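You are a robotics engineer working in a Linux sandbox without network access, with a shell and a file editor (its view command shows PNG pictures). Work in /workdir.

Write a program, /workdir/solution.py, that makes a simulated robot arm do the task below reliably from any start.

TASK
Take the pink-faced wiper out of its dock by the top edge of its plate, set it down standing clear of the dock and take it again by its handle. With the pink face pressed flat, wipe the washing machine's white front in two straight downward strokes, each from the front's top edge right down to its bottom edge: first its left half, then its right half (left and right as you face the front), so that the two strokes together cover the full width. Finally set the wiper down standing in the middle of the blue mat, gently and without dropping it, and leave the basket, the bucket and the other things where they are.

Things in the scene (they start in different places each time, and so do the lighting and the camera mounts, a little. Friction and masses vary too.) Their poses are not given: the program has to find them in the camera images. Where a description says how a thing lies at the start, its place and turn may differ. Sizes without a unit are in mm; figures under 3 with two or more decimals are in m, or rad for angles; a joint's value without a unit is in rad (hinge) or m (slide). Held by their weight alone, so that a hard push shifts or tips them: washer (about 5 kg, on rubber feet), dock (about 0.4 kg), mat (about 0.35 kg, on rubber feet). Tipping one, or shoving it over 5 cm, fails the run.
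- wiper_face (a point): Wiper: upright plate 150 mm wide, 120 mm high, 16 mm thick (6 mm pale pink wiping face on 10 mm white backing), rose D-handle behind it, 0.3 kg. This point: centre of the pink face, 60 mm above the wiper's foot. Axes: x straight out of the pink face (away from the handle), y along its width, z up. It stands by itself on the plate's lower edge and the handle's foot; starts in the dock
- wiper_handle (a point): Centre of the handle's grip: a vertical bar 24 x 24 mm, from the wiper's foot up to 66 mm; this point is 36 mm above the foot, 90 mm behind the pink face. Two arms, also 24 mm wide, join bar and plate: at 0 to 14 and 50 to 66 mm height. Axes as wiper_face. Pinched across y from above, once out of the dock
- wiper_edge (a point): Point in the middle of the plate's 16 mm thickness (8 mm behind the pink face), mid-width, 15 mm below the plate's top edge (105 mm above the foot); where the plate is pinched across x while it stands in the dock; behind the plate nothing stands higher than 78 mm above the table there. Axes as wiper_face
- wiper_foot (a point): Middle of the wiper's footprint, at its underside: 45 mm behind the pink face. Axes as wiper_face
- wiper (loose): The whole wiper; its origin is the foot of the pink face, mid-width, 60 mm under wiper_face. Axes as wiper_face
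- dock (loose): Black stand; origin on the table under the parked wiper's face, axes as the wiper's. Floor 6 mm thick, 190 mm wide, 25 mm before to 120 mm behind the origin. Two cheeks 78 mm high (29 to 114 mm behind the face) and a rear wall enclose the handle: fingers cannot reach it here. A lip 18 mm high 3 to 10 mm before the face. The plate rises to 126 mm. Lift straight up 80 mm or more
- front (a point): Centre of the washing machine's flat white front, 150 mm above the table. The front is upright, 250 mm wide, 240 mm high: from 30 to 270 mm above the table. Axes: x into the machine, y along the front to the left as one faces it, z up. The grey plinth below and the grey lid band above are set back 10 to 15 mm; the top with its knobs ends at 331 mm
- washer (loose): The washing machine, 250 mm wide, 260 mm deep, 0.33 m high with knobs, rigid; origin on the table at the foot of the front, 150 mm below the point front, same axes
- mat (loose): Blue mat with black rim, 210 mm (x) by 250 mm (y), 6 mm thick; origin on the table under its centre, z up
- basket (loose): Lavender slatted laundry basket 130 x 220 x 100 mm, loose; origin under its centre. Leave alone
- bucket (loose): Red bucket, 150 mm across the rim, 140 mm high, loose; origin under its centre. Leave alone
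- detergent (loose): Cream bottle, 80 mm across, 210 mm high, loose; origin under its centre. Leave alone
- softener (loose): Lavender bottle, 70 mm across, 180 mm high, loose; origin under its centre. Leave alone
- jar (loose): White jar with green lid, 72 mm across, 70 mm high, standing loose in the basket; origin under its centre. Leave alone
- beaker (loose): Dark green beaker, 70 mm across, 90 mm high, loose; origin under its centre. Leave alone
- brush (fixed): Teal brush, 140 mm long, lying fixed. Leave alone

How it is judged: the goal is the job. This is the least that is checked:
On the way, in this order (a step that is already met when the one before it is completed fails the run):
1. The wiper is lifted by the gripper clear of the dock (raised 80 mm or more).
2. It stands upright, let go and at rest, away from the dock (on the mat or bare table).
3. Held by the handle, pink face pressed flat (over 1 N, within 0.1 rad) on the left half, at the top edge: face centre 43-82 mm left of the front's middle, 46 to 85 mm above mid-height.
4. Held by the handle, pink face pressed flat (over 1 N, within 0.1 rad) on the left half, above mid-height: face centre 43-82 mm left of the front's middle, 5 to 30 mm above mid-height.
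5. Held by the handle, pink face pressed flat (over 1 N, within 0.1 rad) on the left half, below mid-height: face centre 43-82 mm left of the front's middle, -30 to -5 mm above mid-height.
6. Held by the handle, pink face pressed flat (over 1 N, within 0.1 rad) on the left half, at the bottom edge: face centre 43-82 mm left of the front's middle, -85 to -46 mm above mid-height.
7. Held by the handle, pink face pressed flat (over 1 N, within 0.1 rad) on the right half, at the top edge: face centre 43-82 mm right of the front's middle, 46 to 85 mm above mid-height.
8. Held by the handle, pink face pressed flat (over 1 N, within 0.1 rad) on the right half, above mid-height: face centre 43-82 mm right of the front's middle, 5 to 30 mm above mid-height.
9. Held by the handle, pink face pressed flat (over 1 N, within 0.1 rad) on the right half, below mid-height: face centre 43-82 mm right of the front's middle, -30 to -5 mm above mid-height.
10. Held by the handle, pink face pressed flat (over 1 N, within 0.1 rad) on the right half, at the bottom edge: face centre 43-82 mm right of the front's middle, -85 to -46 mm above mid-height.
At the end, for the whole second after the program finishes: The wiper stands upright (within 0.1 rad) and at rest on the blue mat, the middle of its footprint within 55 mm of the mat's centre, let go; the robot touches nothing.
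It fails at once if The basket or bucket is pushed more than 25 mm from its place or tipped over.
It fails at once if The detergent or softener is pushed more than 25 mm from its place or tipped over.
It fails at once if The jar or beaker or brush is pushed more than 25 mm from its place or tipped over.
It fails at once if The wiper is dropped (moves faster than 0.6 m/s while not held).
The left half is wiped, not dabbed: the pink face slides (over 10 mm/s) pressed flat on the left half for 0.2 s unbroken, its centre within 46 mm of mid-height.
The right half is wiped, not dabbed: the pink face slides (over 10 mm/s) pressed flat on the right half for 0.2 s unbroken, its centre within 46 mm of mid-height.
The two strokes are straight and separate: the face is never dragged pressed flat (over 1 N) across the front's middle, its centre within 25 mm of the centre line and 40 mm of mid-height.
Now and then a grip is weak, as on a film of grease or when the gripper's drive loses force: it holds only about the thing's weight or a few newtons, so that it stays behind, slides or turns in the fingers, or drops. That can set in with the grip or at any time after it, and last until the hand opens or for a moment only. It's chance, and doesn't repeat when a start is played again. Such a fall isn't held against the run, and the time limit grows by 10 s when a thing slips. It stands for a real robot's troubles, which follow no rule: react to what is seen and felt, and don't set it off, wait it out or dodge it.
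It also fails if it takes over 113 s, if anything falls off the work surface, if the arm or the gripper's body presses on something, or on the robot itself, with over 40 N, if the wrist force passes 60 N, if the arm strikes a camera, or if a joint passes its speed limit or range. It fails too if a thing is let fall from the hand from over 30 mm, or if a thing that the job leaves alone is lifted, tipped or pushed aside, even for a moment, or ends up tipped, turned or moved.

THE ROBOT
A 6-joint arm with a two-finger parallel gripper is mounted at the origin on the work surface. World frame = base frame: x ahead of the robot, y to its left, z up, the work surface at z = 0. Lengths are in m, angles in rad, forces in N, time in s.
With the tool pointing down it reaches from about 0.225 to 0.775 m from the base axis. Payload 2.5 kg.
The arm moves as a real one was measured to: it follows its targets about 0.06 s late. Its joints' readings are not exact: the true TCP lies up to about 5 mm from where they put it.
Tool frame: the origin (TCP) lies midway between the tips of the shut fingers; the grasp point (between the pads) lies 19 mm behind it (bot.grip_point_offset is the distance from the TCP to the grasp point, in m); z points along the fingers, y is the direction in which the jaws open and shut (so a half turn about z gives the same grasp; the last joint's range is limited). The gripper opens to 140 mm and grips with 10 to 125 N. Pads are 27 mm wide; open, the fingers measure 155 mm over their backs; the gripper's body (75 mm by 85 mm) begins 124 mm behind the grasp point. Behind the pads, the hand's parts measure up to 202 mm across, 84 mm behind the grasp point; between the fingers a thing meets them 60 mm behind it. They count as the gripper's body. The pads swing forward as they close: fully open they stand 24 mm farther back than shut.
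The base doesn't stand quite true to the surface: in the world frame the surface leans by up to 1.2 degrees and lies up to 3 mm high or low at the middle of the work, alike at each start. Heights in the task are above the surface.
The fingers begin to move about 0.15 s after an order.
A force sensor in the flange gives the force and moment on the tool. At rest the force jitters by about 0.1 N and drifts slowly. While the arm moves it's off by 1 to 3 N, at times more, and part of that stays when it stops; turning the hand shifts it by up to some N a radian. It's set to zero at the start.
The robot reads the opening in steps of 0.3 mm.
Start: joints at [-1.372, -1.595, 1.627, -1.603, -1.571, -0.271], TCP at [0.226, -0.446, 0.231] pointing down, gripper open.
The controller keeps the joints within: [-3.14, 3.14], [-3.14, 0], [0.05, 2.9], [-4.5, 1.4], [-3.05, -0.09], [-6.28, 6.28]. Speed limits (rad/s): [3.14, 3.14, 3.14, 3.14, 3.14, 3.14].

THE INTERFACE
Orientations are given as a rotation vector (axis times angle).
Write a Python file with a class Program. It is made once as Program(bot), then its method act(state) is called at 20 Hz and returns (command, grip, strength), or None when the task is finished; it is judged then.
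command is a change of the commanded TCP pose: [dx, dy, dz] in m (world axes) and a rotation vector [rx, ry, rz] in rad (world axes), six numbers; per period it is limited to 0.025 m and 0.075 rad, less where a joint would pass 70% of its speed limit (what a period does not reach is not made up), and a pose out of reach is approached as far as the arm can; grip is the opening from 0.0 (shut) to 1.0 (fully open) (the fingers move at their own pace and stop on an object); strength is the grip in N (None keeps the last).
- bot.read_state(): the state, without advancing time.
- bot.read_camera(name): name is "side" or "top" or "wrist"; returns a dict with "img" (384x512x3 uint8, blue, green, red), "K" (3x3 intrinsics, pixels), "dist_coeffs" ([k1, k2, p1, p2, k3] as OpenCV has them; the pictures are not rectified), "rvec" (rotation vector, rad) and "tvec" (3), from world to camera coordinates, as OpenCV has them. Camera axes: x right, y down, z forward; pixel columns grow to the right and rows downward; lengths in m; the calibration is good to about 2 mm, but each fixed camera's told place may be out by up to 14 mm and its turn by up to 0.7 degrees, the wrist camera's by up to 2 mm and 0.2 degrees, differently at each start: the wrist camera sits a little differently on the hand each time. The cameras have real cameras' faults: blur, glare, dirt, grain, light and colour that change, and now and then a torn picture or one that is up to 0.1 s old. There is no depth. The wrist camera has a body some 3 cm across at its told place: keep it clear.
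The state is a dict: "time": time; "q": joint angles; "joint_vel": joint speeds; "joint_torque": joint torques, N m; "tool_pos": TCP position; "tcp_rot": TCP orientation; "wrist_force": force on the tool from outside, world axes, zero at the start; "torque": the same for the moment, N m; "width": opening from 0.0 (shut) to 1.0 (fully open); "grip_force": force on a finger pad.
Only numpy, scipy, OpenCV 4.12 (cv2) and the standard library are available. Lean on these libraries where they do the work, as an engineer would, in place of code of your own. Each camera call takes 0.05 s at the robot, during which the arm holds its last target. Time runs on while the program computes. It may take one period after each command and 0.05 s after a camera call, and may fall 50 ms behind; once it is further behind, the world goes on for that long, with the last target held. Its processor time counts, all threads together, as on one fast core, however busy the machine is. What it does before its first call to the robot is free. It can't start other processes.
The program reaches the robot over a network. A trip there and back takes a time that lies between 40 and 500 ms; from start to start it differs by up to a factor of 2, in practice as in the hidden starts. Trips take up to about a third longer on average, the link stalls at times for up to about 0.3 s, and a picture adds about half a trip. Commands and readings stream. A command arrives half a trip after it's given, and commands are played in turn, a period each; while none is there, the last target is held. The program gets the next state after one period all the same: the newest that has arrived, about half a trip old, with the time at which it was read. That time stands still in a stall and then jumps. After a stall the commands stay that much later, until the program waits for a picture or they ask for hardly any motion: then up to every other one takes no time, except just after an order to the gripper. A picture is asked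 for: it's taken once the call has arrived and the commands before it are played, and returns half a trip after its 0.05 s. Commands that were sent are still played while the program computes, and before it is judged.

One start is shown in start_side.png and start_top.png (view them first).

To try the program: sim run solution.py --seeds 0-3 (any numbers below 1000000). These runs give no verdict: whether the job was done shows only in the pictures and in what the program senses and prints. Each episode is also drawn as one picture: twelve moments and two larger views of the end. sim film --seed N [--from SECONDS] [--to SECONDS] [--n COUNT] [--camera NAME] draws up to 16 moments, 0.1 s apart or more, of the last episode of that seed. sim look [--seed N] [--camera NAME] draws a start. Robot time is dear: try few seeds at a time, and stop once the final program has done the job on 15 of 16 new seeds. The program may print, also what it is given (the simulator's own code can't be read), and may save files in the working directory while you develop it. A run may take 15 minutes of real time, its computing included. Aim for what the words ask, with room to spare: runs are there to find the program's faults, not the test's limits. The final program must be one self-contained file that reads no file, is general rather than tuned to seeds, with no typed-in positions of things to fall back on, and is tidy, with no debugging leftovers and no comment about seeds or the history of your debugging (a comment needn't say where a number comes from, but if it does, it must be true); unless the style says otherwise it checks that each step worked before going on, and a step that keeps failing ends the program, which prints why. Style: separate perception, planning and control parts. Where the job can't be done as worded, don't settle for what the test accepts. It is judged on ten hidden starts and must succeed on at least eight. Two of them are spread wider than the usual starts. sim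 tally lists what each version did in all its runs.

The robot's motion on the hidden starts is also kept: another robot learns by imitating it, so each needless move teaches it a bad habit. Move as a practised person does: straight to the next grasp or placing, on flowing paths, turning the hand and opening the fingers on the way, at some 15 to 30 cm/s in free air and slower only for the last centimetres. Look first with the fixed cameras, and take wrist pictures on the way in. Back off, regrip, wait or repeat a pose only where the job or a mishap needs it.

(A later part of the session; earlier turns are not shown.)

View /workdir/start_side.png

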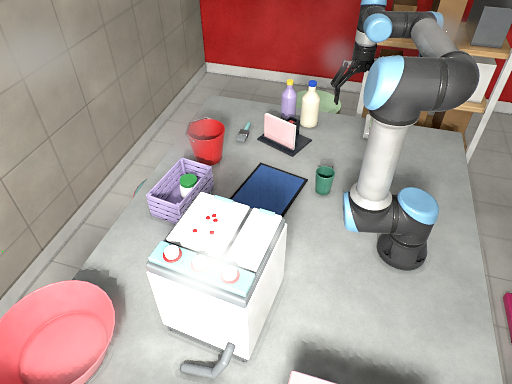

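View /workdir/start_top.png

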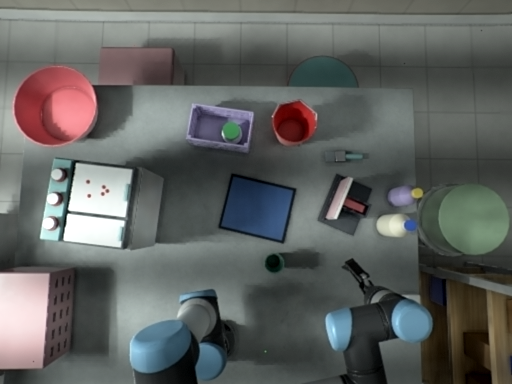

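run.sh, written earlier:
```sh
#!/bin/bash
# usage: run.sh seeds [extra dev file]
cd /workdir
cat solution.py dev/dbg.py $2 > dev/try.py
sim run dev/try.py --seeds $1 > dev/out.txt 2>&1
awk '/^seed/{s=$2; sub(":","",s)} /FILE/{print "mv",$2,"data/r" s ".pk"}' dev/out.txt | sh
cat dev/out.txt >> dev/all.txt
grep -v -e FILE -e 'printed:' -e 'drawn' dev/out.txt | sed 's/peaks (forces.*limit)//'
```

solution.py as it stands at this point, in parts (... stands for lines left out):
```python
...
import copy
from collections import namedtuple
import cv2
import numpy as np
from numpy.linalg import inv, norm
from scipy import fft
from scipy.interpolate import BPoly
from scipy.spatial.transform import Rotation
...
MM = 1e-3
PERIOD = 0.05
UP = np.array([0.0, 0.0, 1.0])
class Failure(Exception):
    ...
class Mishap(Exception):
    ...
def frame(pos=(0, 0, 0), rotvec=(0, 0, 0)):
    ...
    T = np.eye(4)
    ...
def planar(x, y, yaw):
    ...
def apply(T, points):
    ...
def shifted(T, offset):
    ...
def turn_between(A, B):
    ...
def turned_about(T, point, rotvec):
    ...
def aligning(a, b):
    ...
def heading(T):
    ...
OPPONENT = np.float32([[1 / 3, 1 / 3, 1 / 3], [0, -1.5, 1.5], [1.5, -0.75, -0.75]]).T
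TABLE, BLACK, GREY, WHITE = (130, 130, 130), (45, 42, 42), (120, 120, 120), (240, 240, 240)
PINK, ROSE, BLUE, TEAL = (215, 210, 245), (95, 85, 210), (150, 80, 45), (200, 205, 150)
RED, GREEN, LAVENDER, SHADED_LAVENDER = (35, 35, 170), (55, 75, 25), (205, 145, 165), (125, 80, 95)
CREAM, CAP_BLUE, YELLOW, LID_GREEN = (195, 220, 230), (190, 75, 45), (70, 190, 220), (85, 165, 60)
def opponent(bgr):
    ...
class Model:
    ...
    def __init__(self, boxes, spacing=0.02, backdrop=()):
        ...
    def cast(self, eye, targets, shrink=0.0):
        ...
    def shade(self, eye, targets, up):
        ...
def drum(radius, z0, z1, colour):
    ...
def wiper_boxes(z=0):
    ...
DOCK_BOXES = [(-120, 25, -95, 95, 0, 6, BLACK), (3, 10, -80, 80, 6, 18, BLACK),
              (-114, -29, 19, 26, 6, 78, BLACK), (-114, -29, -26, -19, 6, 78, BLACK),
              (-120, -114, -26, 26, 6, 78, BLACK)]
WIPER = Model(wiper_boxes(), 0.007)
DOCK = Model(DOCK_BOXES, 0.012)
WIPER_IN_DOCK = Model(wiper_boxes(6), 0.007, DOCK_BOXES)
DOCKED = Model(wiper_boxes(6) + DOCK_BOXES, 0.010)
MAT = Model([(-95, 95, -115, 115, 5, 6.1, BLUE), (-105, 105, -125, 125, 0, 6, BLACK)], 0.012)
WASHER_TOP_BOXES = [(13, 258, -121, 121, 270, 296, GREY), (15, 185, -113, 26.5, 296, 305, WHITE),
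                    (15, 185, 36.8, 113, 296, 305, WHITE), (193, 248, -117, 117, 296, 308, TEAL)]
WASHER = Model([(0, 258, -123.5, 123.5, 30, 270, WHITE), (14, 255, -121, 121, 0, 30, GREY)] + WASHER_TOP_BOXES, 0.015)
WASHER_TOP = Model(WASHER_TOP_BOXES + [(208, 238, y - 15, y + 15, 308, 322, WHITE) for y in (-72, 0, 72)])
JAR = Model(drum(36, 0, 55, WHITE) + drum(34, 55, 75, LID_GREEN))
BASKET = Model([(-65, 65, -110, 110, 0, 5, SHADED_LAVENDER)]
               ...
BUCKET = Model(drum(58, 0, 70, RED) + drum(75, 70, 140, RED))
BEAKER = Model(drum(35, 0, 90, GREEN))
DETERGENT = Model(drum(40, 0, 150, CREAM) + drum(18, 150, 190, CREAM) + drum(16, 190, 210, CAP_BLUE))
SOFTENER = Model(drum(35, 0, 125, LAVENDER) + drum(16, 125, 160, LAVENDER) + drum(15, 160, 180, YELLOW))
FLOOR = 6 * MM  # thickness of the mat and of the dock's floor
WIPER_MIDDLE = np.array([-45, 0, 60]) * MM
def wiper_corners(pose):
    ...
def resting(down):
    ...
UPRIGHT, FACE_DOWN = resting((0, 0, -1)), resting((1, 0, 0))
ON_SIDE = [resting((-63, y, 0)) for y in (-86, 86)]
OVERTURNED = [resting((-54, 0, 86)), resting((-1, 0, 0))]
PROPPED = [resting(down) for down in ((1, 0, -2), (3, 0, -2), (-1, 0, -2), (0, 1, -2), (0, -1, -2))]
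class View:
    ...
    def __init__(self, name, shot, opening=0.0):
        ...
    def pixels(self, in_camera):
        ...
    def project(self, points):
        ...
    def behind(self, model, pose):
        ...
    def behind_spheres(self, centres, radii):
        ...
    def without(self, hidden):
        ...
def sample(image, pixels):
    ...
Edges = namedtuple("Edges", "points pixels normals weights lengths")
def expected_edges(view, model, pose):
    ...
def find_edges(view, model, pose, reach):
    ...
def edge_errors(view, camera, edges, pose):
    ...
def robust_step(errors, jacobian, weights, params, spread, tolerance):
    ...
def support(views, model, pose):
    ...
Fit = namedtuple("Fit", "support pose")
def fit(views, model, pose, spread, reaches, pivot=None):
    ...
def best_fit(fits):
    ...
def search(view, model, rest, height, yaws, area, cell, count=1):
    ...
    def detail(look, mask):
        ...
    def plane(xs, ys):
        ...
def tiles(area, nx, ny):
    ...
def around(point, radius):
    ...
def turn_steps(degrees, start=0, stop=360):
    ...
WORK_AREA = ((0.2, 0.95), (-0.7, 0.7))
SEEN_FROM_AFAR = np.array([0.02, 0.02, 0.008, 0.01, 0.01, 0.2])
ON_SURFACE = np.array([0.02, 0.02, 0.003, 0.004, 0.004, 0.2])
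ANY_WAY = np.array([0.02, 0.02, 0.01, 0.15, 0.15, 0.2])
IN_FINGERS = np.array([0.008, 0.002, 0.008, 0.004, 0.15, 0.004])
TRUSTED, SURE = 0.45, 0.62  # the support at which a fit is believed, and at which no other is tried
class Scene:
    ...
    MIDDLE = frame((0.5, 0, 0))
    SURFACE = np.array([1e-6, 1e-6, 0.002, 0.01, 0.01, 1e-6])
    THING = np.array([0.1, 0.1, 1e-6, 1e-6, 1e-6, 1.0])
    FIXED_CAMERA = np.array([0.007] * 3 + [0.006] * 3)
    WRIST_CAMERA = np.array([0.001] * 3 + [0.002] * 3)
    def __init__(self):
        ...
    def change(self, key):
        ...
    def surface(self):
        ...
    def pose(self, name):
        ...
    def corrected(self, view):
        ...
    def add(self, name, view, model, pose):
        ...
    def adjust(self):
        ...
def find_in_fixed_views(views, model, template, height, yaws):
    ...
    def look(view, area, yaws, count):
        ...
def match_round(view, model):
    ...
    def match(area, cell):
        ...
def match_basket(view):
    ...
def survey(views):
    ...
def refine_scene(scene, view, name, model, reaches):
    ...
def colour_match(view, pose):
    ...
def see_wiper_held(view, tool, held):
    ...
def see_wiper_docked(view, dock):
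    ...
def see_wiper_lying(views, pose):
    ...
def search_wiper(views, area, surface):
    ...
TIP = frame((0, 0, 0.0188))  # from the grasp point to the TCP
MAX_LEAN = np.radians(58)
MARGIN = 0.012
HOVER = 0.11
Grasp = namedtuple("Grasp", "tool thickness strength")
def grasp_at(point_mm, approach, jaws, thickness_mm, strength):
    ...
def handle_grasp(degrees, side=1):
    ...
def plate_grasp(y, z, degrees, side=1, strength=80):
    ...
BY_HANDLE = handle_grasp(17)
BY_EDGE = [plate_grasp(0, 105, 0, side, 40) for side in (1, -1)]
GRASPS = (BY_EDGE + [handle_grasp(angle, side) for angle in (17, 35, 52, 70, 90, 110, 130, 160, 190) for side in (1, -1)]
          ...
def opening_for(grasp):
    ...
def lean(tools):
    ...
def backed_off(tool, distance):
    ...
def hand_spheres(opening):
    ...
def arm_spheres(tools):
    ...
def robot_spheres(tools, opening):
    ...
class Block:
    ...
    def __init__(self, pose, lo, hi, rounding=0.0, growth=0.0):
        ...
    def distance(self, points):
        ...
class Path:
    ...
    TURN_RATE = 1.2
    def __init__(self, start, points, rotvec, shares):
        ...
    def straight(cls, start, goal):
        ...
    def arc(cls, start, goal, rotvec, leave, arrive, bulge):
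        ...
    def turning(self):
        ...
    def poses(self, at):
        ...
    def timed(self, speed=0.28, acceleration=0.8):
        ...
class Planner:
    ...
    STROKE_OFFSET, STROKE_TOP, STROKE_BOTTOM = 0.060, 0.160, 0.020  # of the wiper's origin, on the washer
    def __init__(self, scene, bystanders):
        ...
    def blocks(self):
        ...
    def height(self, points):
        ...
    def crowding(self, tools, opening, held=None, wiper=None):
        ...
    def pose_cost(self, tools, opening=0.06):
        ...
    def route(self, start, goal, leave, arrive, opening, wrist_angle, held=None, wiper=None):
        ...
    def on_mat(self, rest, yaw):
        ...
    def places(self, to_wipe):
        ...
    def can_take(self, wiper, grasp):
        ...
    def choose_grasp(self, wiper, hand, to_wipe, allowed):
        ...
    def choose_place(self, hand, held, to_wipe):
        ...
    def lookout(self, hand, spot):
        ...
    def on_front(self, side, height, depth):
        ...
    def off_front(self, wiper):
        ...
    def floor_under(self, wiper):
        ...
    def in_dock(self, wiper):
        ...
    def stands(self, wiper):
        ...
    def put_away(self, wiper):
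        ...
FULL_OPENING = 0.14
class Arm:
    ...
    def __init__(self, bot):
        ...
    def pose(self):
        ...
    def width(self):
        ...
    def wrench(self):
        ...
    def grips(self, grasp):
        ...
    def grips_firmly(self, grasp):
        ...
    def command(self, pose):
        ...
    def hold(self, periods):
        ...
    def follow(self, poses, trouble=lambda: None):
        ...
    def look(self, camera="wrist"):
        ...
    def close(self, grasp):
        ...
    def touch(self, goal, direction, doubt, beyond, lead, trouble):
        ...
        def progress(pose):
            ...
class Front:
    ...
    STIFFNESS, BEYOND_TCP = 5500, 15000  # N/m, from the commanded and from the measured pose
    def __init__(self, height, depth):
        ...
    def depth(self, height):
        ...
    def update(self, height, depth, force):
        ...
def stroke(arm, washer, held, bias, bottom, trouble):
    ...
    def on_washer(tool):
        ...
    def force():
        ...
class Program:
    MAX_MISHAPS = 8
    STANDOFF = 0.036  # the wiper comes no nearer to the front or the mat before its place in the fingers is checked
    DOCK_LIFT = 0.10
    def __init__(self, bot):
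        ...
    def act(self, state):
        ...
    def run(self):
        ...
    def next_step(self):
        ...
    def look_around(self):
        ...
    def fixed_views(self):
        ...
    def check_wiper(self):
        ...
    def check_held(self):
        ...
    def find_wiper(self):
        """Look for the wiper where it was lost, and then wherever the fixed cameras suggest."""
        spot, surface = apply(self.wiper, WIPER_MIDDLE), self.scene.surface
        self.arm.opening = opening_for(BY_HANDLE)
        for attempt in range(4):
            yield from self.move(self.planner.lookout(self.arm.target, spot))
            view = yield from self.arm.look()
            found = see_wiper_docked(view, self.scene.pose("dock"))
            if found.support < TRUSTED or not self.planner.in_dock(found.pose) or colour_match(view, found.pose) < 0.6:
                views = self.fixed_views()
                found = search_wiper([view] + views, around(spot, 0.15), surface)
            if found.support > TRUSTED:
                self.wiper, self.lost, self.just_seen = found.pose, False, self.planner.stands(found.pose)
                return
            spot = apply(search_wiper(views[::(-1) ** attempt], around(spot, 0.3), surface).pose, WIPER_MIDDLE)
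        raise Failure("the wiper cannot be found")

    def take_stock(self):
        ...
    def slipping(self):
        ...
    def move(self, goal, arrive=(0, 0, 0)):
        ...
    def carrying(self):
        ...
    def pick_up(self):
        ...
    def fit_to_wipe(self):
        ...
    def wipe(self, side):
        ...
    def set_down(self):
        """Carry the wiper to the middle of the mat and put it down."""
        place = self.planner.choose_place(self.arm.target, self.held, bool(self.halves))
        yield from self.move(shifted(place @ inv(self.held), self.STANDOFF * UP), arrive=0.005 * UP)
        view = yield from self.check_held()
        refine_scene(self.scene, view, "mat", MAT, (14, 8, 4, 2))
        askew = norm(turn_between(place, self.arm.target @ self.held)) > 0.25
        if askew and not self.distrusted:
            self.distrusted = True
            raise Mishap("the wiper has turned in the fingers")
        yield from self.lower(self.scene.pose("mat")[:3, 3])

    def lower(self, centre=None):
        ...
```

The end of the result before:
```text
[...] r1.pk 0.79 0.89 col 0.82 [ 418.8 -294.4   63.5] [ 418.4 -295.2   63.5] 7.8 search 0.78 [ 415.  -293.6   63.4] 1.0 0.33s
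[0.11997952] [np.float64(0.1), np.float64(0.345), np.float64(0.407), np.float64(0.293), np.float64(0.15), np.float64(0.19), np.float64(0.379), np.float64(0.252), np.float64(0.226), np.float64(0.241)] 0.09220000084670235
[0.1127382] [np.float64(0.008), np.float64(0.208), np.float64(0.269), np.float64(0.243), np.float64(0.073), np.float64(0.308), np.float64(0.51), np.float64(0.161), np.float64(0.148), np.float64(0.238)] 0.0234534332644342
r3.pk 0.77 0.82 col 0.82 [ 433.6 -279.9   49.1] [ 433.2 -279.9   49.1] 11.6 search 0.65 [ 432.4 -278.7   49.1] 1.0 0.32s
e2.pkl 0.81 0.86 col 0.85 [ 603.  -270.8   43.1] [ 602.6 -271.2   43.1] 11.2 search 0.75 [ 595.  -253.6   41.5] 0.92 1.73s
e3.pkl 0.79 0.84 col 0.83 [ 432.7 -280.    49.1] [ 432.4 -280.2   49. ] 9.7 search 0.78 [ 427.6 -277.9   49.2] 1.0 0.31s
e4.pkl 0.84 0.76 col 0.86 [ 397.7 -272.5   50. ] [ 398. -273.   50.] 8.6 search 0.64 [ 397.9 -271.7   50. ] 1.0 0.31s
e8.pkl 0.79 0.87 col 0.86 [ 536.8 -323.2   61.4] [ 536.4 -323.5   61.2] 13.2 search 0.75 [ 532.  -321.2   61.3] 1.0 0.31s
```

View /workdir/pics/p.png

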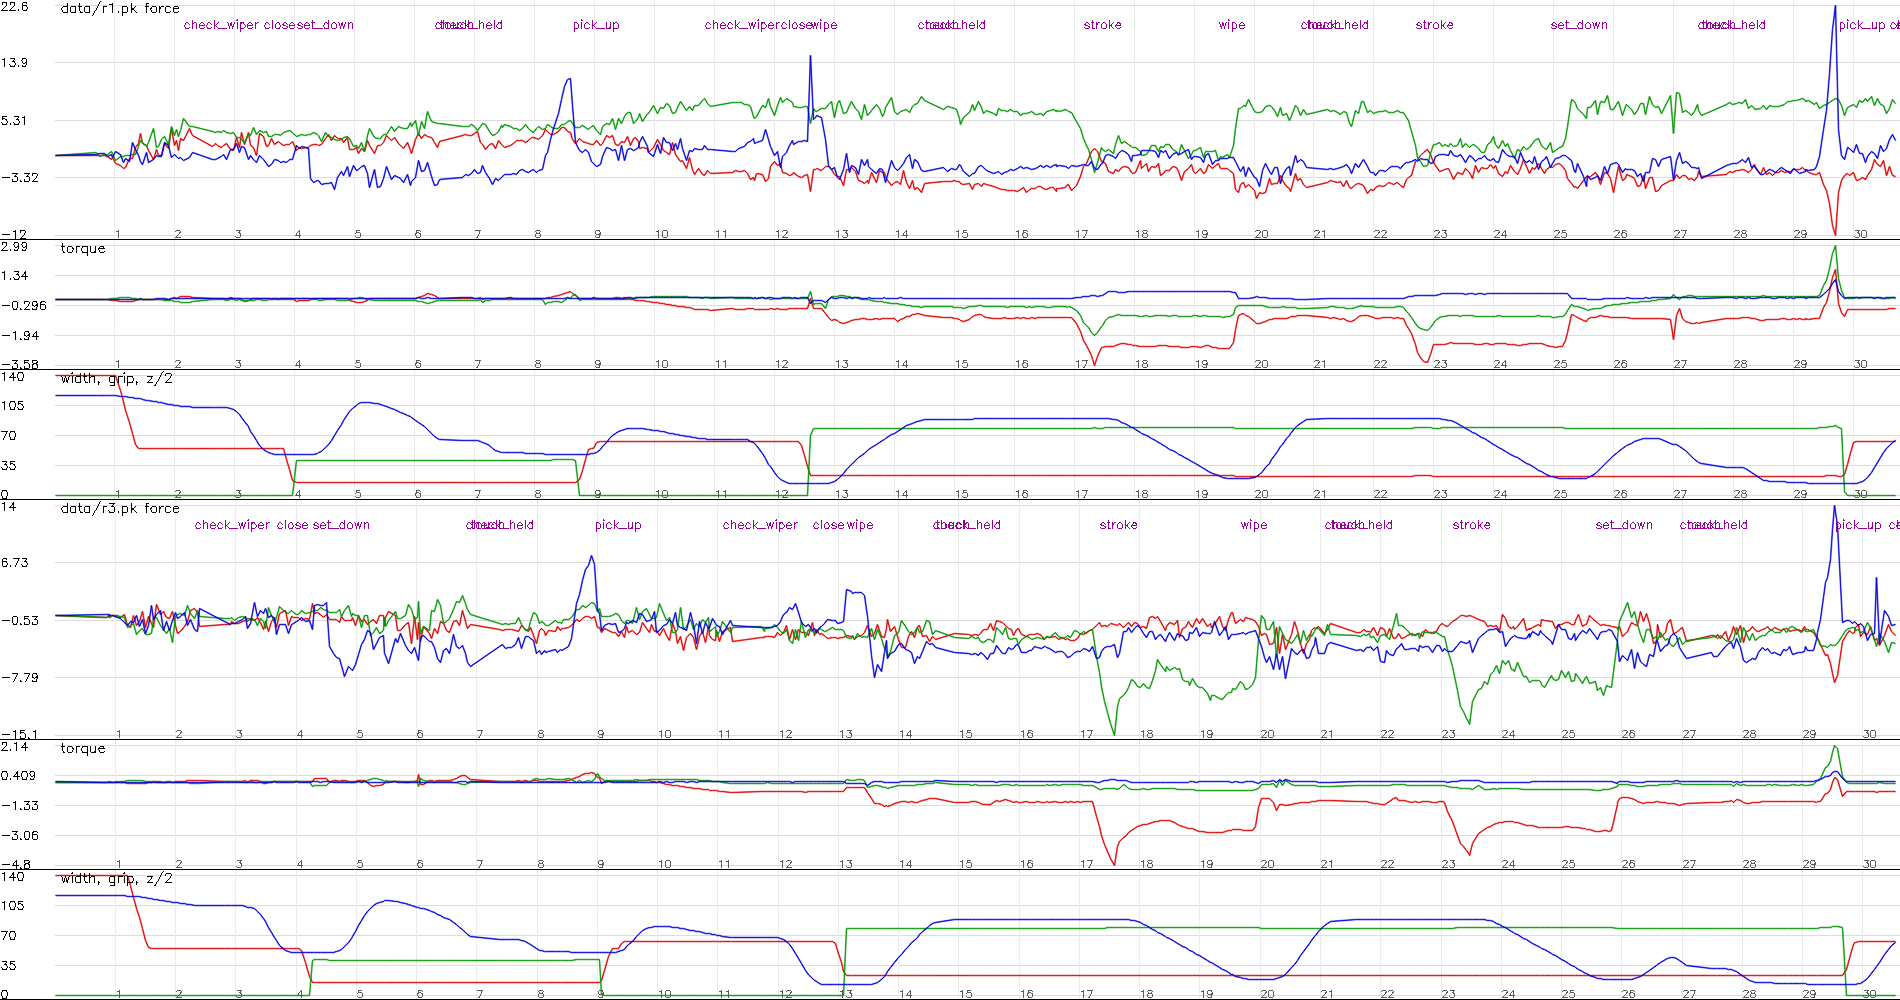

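```bash
cd /workdir; python3 - <<'E'
s=open('solution.py').read()
def rep(a,b):
    global s
    assert s.count(a)>=1,a
    s=s.replace(a,b)
rep("colour_match(view, found.pose) < 0.6","colour_match(view, found.pose) < 0.45")
rep('''        yield from self.move(shifted(place @ inv(self.held), self.STANDOFF * UP), arrive=0.005 * UP)
''','''        above = shifted(place @ inv(self.held), self.STANDOFF * UP)
        yield from self.move(above, arrive=0.005 * UP * (self.arm.target[2, 3] + self.leave[2] > above[2, 3] + 0.02))
''')
open('solution.py','w').write(s)
E
cat > dev/inject.py <<'E'

# development only: loosen the fingers at a chosen moment
def _claim():
    for n in sorted(_os.listdir('dev/scen')):
        try:
            _os.rename('dev/scen/'+n,'dev/scen_used');return n.split('_',1)[1].split(',')
        except OSError: pass
_sc=_claim();print('SCENARIO',_sc)
_P2=Program
class Program(_P2):
    n=0;last='';t0=None;over=False
    def act(s,st):
        r=super().act(st)
        if r is None or not _sc: return r
        tag,count,delay,gap,dur=_sc[0],int(_sc[1]),float(_sc[2]),float(_sc[3]),float(_sc[4])
        if _tag[0]!=s.last:
            s.last=_tag[0]
            if s.last==tag:
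                s.n+=1
                if s.n==count: s.t0=st['time']+delay
        if s.t0 and not s.over and st['time']>s.t0:
            if r[1]>0 or st['time']>s.t0+dur or not s.grasp: s.over=True
            else: return r[0],(s.grasp.thickness+gap*1e-3)/.14,r[2]
        return r
E
mkdir -p dev/scen; cd dev/scen; touch 1_set_down,1,1.0,6,0.3 2_wipe,1,0.6,-0.1,99 3_stroke,1,0.5,0,99 4_wipe,1,1.0,6,0.4; cd ../..; time dev/run.sh 0,2,4,5 dev/inject.py
```

```text
seed 0: ran (64.02 s, 2.07 s of it while the program computed)
  : {'wrist_N': 16.49, 'joint_speed': 0.48}
    SCENARIO ['wipe', '1', '0.6', '-0.1', '99']
    survey [('washer', '(426.3 158.5 -1.3 | h83.3 tilt0.5)'), ('dock', '(413.0 -375.2 3.1 | h82.0 tilt0.5)'), ('mat', '(527.8 -28.7 -0.3 | h167.3 tilt0.5)')] unseen 0 0.67 0.85 0.91 0.80 0.89 0.81
      2.9 wiper (411.0 -378.7 13.0 | h81.4 tilt0.8) 0.81 0.76
    At 4.8 s: the grip has gone weak.
    At 5.3 s: the wiper has left the fingers.
      6.7 FOUND (408.2 -379.3 13.6 | h81.4 tilt1.0) 0.75
     11.6 held (0.8 2.4 -27.3 | h0.2 tilt11.7) 43.00 0.72 0.61 0.48 0.48 0.48 0.48
     14.4 touch False at 5.7 mm 0.89
     17.3 wiper (531.9 7.6 7.2 | h86.3 tilt0.9) 0.83 0.95
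    At 19.1 s: the grip has gone weak.
     19.6 held (-1.2 -0.5 -13.2 | h0.0 tilt5.0) 0.67
    At 20.1 s: the grip has gone weak.
     20.6 held (-52.3 -0.3 -59.0 | h0.3 tilt42.5) 0.85
     20.9 touch True at 0.1 mm 
    At 23.1 s: the wiper is not where it was expected.
     24.0 FOUND (482.3 -15.1 4.6 | h-5.1 tilt90.0) 15.00 0.88 0.88 0.76 0.75 0.69 0.53
     26.5 wiper (484.5 -13.6 8.2 | h-47.1 tilt90.1) 0.91 0.93
     29.9 held (0.6 -0.9 0.3 | h-0.0 tilt0.7) 0.81
     30.9 touch True at -3.3 mm 0.97
     33.3 wiper (494.1 -80.3 9.9 | h-92.5 tilt90.8) 0.88 0.95
    At 38.7 s: the wiper cannot be made out in the fingers.
     39.4 held (-1.8 -0.4 11.3 | h0.0 tilt2.6) 129.00 0.49 0.48 0.48 0.48 0.47 0.47
     40.5 held (0.7 -0.6 3.8 | h0.0 tilt1.7) 43.00 0.53 0.51 0.46 0.46 0.46 0.46
     41.7 touch True at -3.3 mm 0.93
     44.1 wiper (533.8 8.5 7.9 | h83.1 tilt0.9) 0.84 0.96
     47.5 held (2.1 -0.8 -3.8 | h0.0 tilt0.1) 43.00 0.55 0.55 0.55 0.55 0.55 0.55
     49.5 touch True at -1.9 mm 
     51.9 stroke depth -2.2 F min 5.1 mean 8.2 max 12.1
     53.8 held (2.1 -0.9 -3.5 | h-0.0 tilt0.0) 43.00 0.60 0.60 0.59 0.59 0.59 0.59
     55.6 touch True at 0.8 mm 
     58.0 stroke depth -1.8 F min 4.8 mean 7.7 max 10.5
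     59.5 held (2.2 -0.8 -3.7 | h-0.0 tilt0.0) 0.63
     61.0 touch True at -0.6 mm 0.91
     62.6 wiper (531.9 8.9 6.7 | h83.4 tilt1.0) 0.84
    Done: both halves wiped, the wiper stands on the mat.
seed 2: stopped at 113.01 s: out of time (113.01 s, 0.56 s of it while the program computed)
  : {'wrist_N': 23.85, 'joint_speed': 0.48}
    SCENARIO ['stroke', '1', '0.5', '0', '99']
    survey [('washer', '(407.9 271.3 -1.5 | h85.5 tilt0.5)'), ('dock', '(613.6 -257.7 3.3 | h43.5 tilt0.5)'), ('mat', '(443.5 -34.9 0.9 | h167.1 tilt0.5)')] unseen 0 0.74 0.86 0.82 0.94 0.92 0.99
      3.5 wiper (602.6 -271.2 10.1 | h42.9 tilt0.8) 0.75 0.76
      8.2 held (-0.4 2.8 -3.3 | h0.1 tilt1.1) 0.64
     10.0 touch True at 0.4 mm 0.97
     12.9 wiper (438.3 -5.2 4.6 | h85.4 tilt0.9) 0.96 0.98
     16.7 held (1.2 -0.6 -2.7 | h-0.0 tilt0.5) 0.92
     18.9 touch True at -1.1 mm 
    At 20.7 s: the grip has gone weak.
     21.3 held (-146.9 -0.9 -52.0 | h-173.4 tilt90.8) 43.00 0.88 0.88 0.86 0.86 0.83 0.83
seed 4: ran (37.06 s, 0.61 s of it while the program computed)
  : {'wrist_N': 10.39, 'joint_speed': 0.44}
    SCENARIO ['wipe', '1', '1.0', '6', '0.4']
    survey [('washer', '(622.9 148.6 -2.7 | h85.1 tilt0.6)'), ('dock', '(395.8 -261.9 2.5 | h49.9 tilt0.6)'), ('mat', '(605.0 -120.6 0.0 | h152.7 tilt0.6)')] unseen 0 0.77 0.85 0.87 0.83 0.99 0.97
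      2.8 wiper (398.5 -272.6 9.1 | h49.9 tilt0.8) 0.76 0.81
      7.1 held (-0.2 2.7 -5.3 | h0.2 tilt1.3) 0.64
      8.8 touch True at 1.2 mm 0.96
     11.6 wiper (612.9 -86.2 6.0 | h85.4 tilt0.7) 0.92 0.94
    At 14.6 s: the grip has gone weak.
    At 15.1 s: the wiper has left the fingers.
     16.2 FOUND (523.5 132.2 -1.6 | h64.3 tilt0.0) 13.00 0.74 0.71 0.65 0.53 0.47 0.46
     20.7 held (-0.7 -0.4 -4.1 | h0.1 tilt2.3) 0.93
     22.8 touch True at 0.4 mm 
     25.0 stroke depth 0.1 F min 4.0 mean 6.6 max 8.5
     26.8 held (0.1 -0.4 -4.1 | h0.1 tilt1.8) 0.95
     28.5 touch True at 1.3 mm 
     30.8 stroke depth 1.2 F min 3.0 mean 5.1 max 6.9
     33.0 held (-2.6 -0.3 -4.0 | h0.1 tilt3.1) 0.92
     34.1 touch True at -2.7 mm 0.93
     35.6 wiper (611.6 -84.7 5.8 | h85.5 tilt0.7) 0.92
    Done: both halves wiped, the wiper stands on the mat.
seed 5: ran (39.77 s, 0.64 s of it while the program computed)
  : {'wrist_N': 29.55, 'joint_speed': 0.24}
    SCENARIO ['set_down', '1', '1.0', '6', '0.3']
    survey [('washer', '(481.2 280.1 -2.3 | h91.1 tilt0.5)'), ('dock', '(564.9 -394.2 3.2 | h42.8 tilt0.5)'), ('mat', '(486.1 53.4 -0.4 | h22.3 tilt0.5)')] unseen 0 8.00 0.99 0.89 0.89 0.84 0.82 0.73
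      2.9 wiper (563.1 -405.4 9.5 | h42.4 tilt0.8) 0.73 0.85
    At 5.8 s: the grip has gone weak.
    At 6.2 s: the wiper has left the fingers.
      7.2 FOUND (530.7 -295.9 -0.1 | h-51.4 tilt90.1) 12.00 0.89 0.86 0.69 0.67 0.66 0.59
     10.8 wiper (534.4 -293.0 1.6 | h-72.2 tilt90.4) 0.87 0.85
     16.3 held (0.7 -0.9 -2.1 | h-0.0 tilt0.2) 0.92
     17.8 touch True at 0.6 mm 0.83
     20.1 wiper (486.3 88.7 3.6 | h90.7 tilt1.0) 0.91 0.93
     23.3 held (1.1 -1.0 -2.0 | h0.0 tilt0.4) 0.96
     25.6 touch True at 3.7 mm 
     28.0 stroke depth 3.5 F min 3.4 mean 7.1 max 12.2
     29.8 held (1.0 -1.0 -2.4 | h0.0 tilt0.5) 0.96
     31.4 touch True at 0.7 mm 
     33.6 stroke depth 3.8 F min 3.9 mean 6.6 max 11.5
     35.3 held (1.1 -1.1 -1.9 | h0.0 tilt0.3) 0.94
     36.8 touch True at -0.2 mm 0.90
     38.4 wiper (484.0 91.5 3.7 | h90.8 tilt0.9) 0.92
    Done: both halves wiped, the wiper stands on the mat.
4 run

real	5m22.371s
user	0m0.119s
sys	0m0.056s
```

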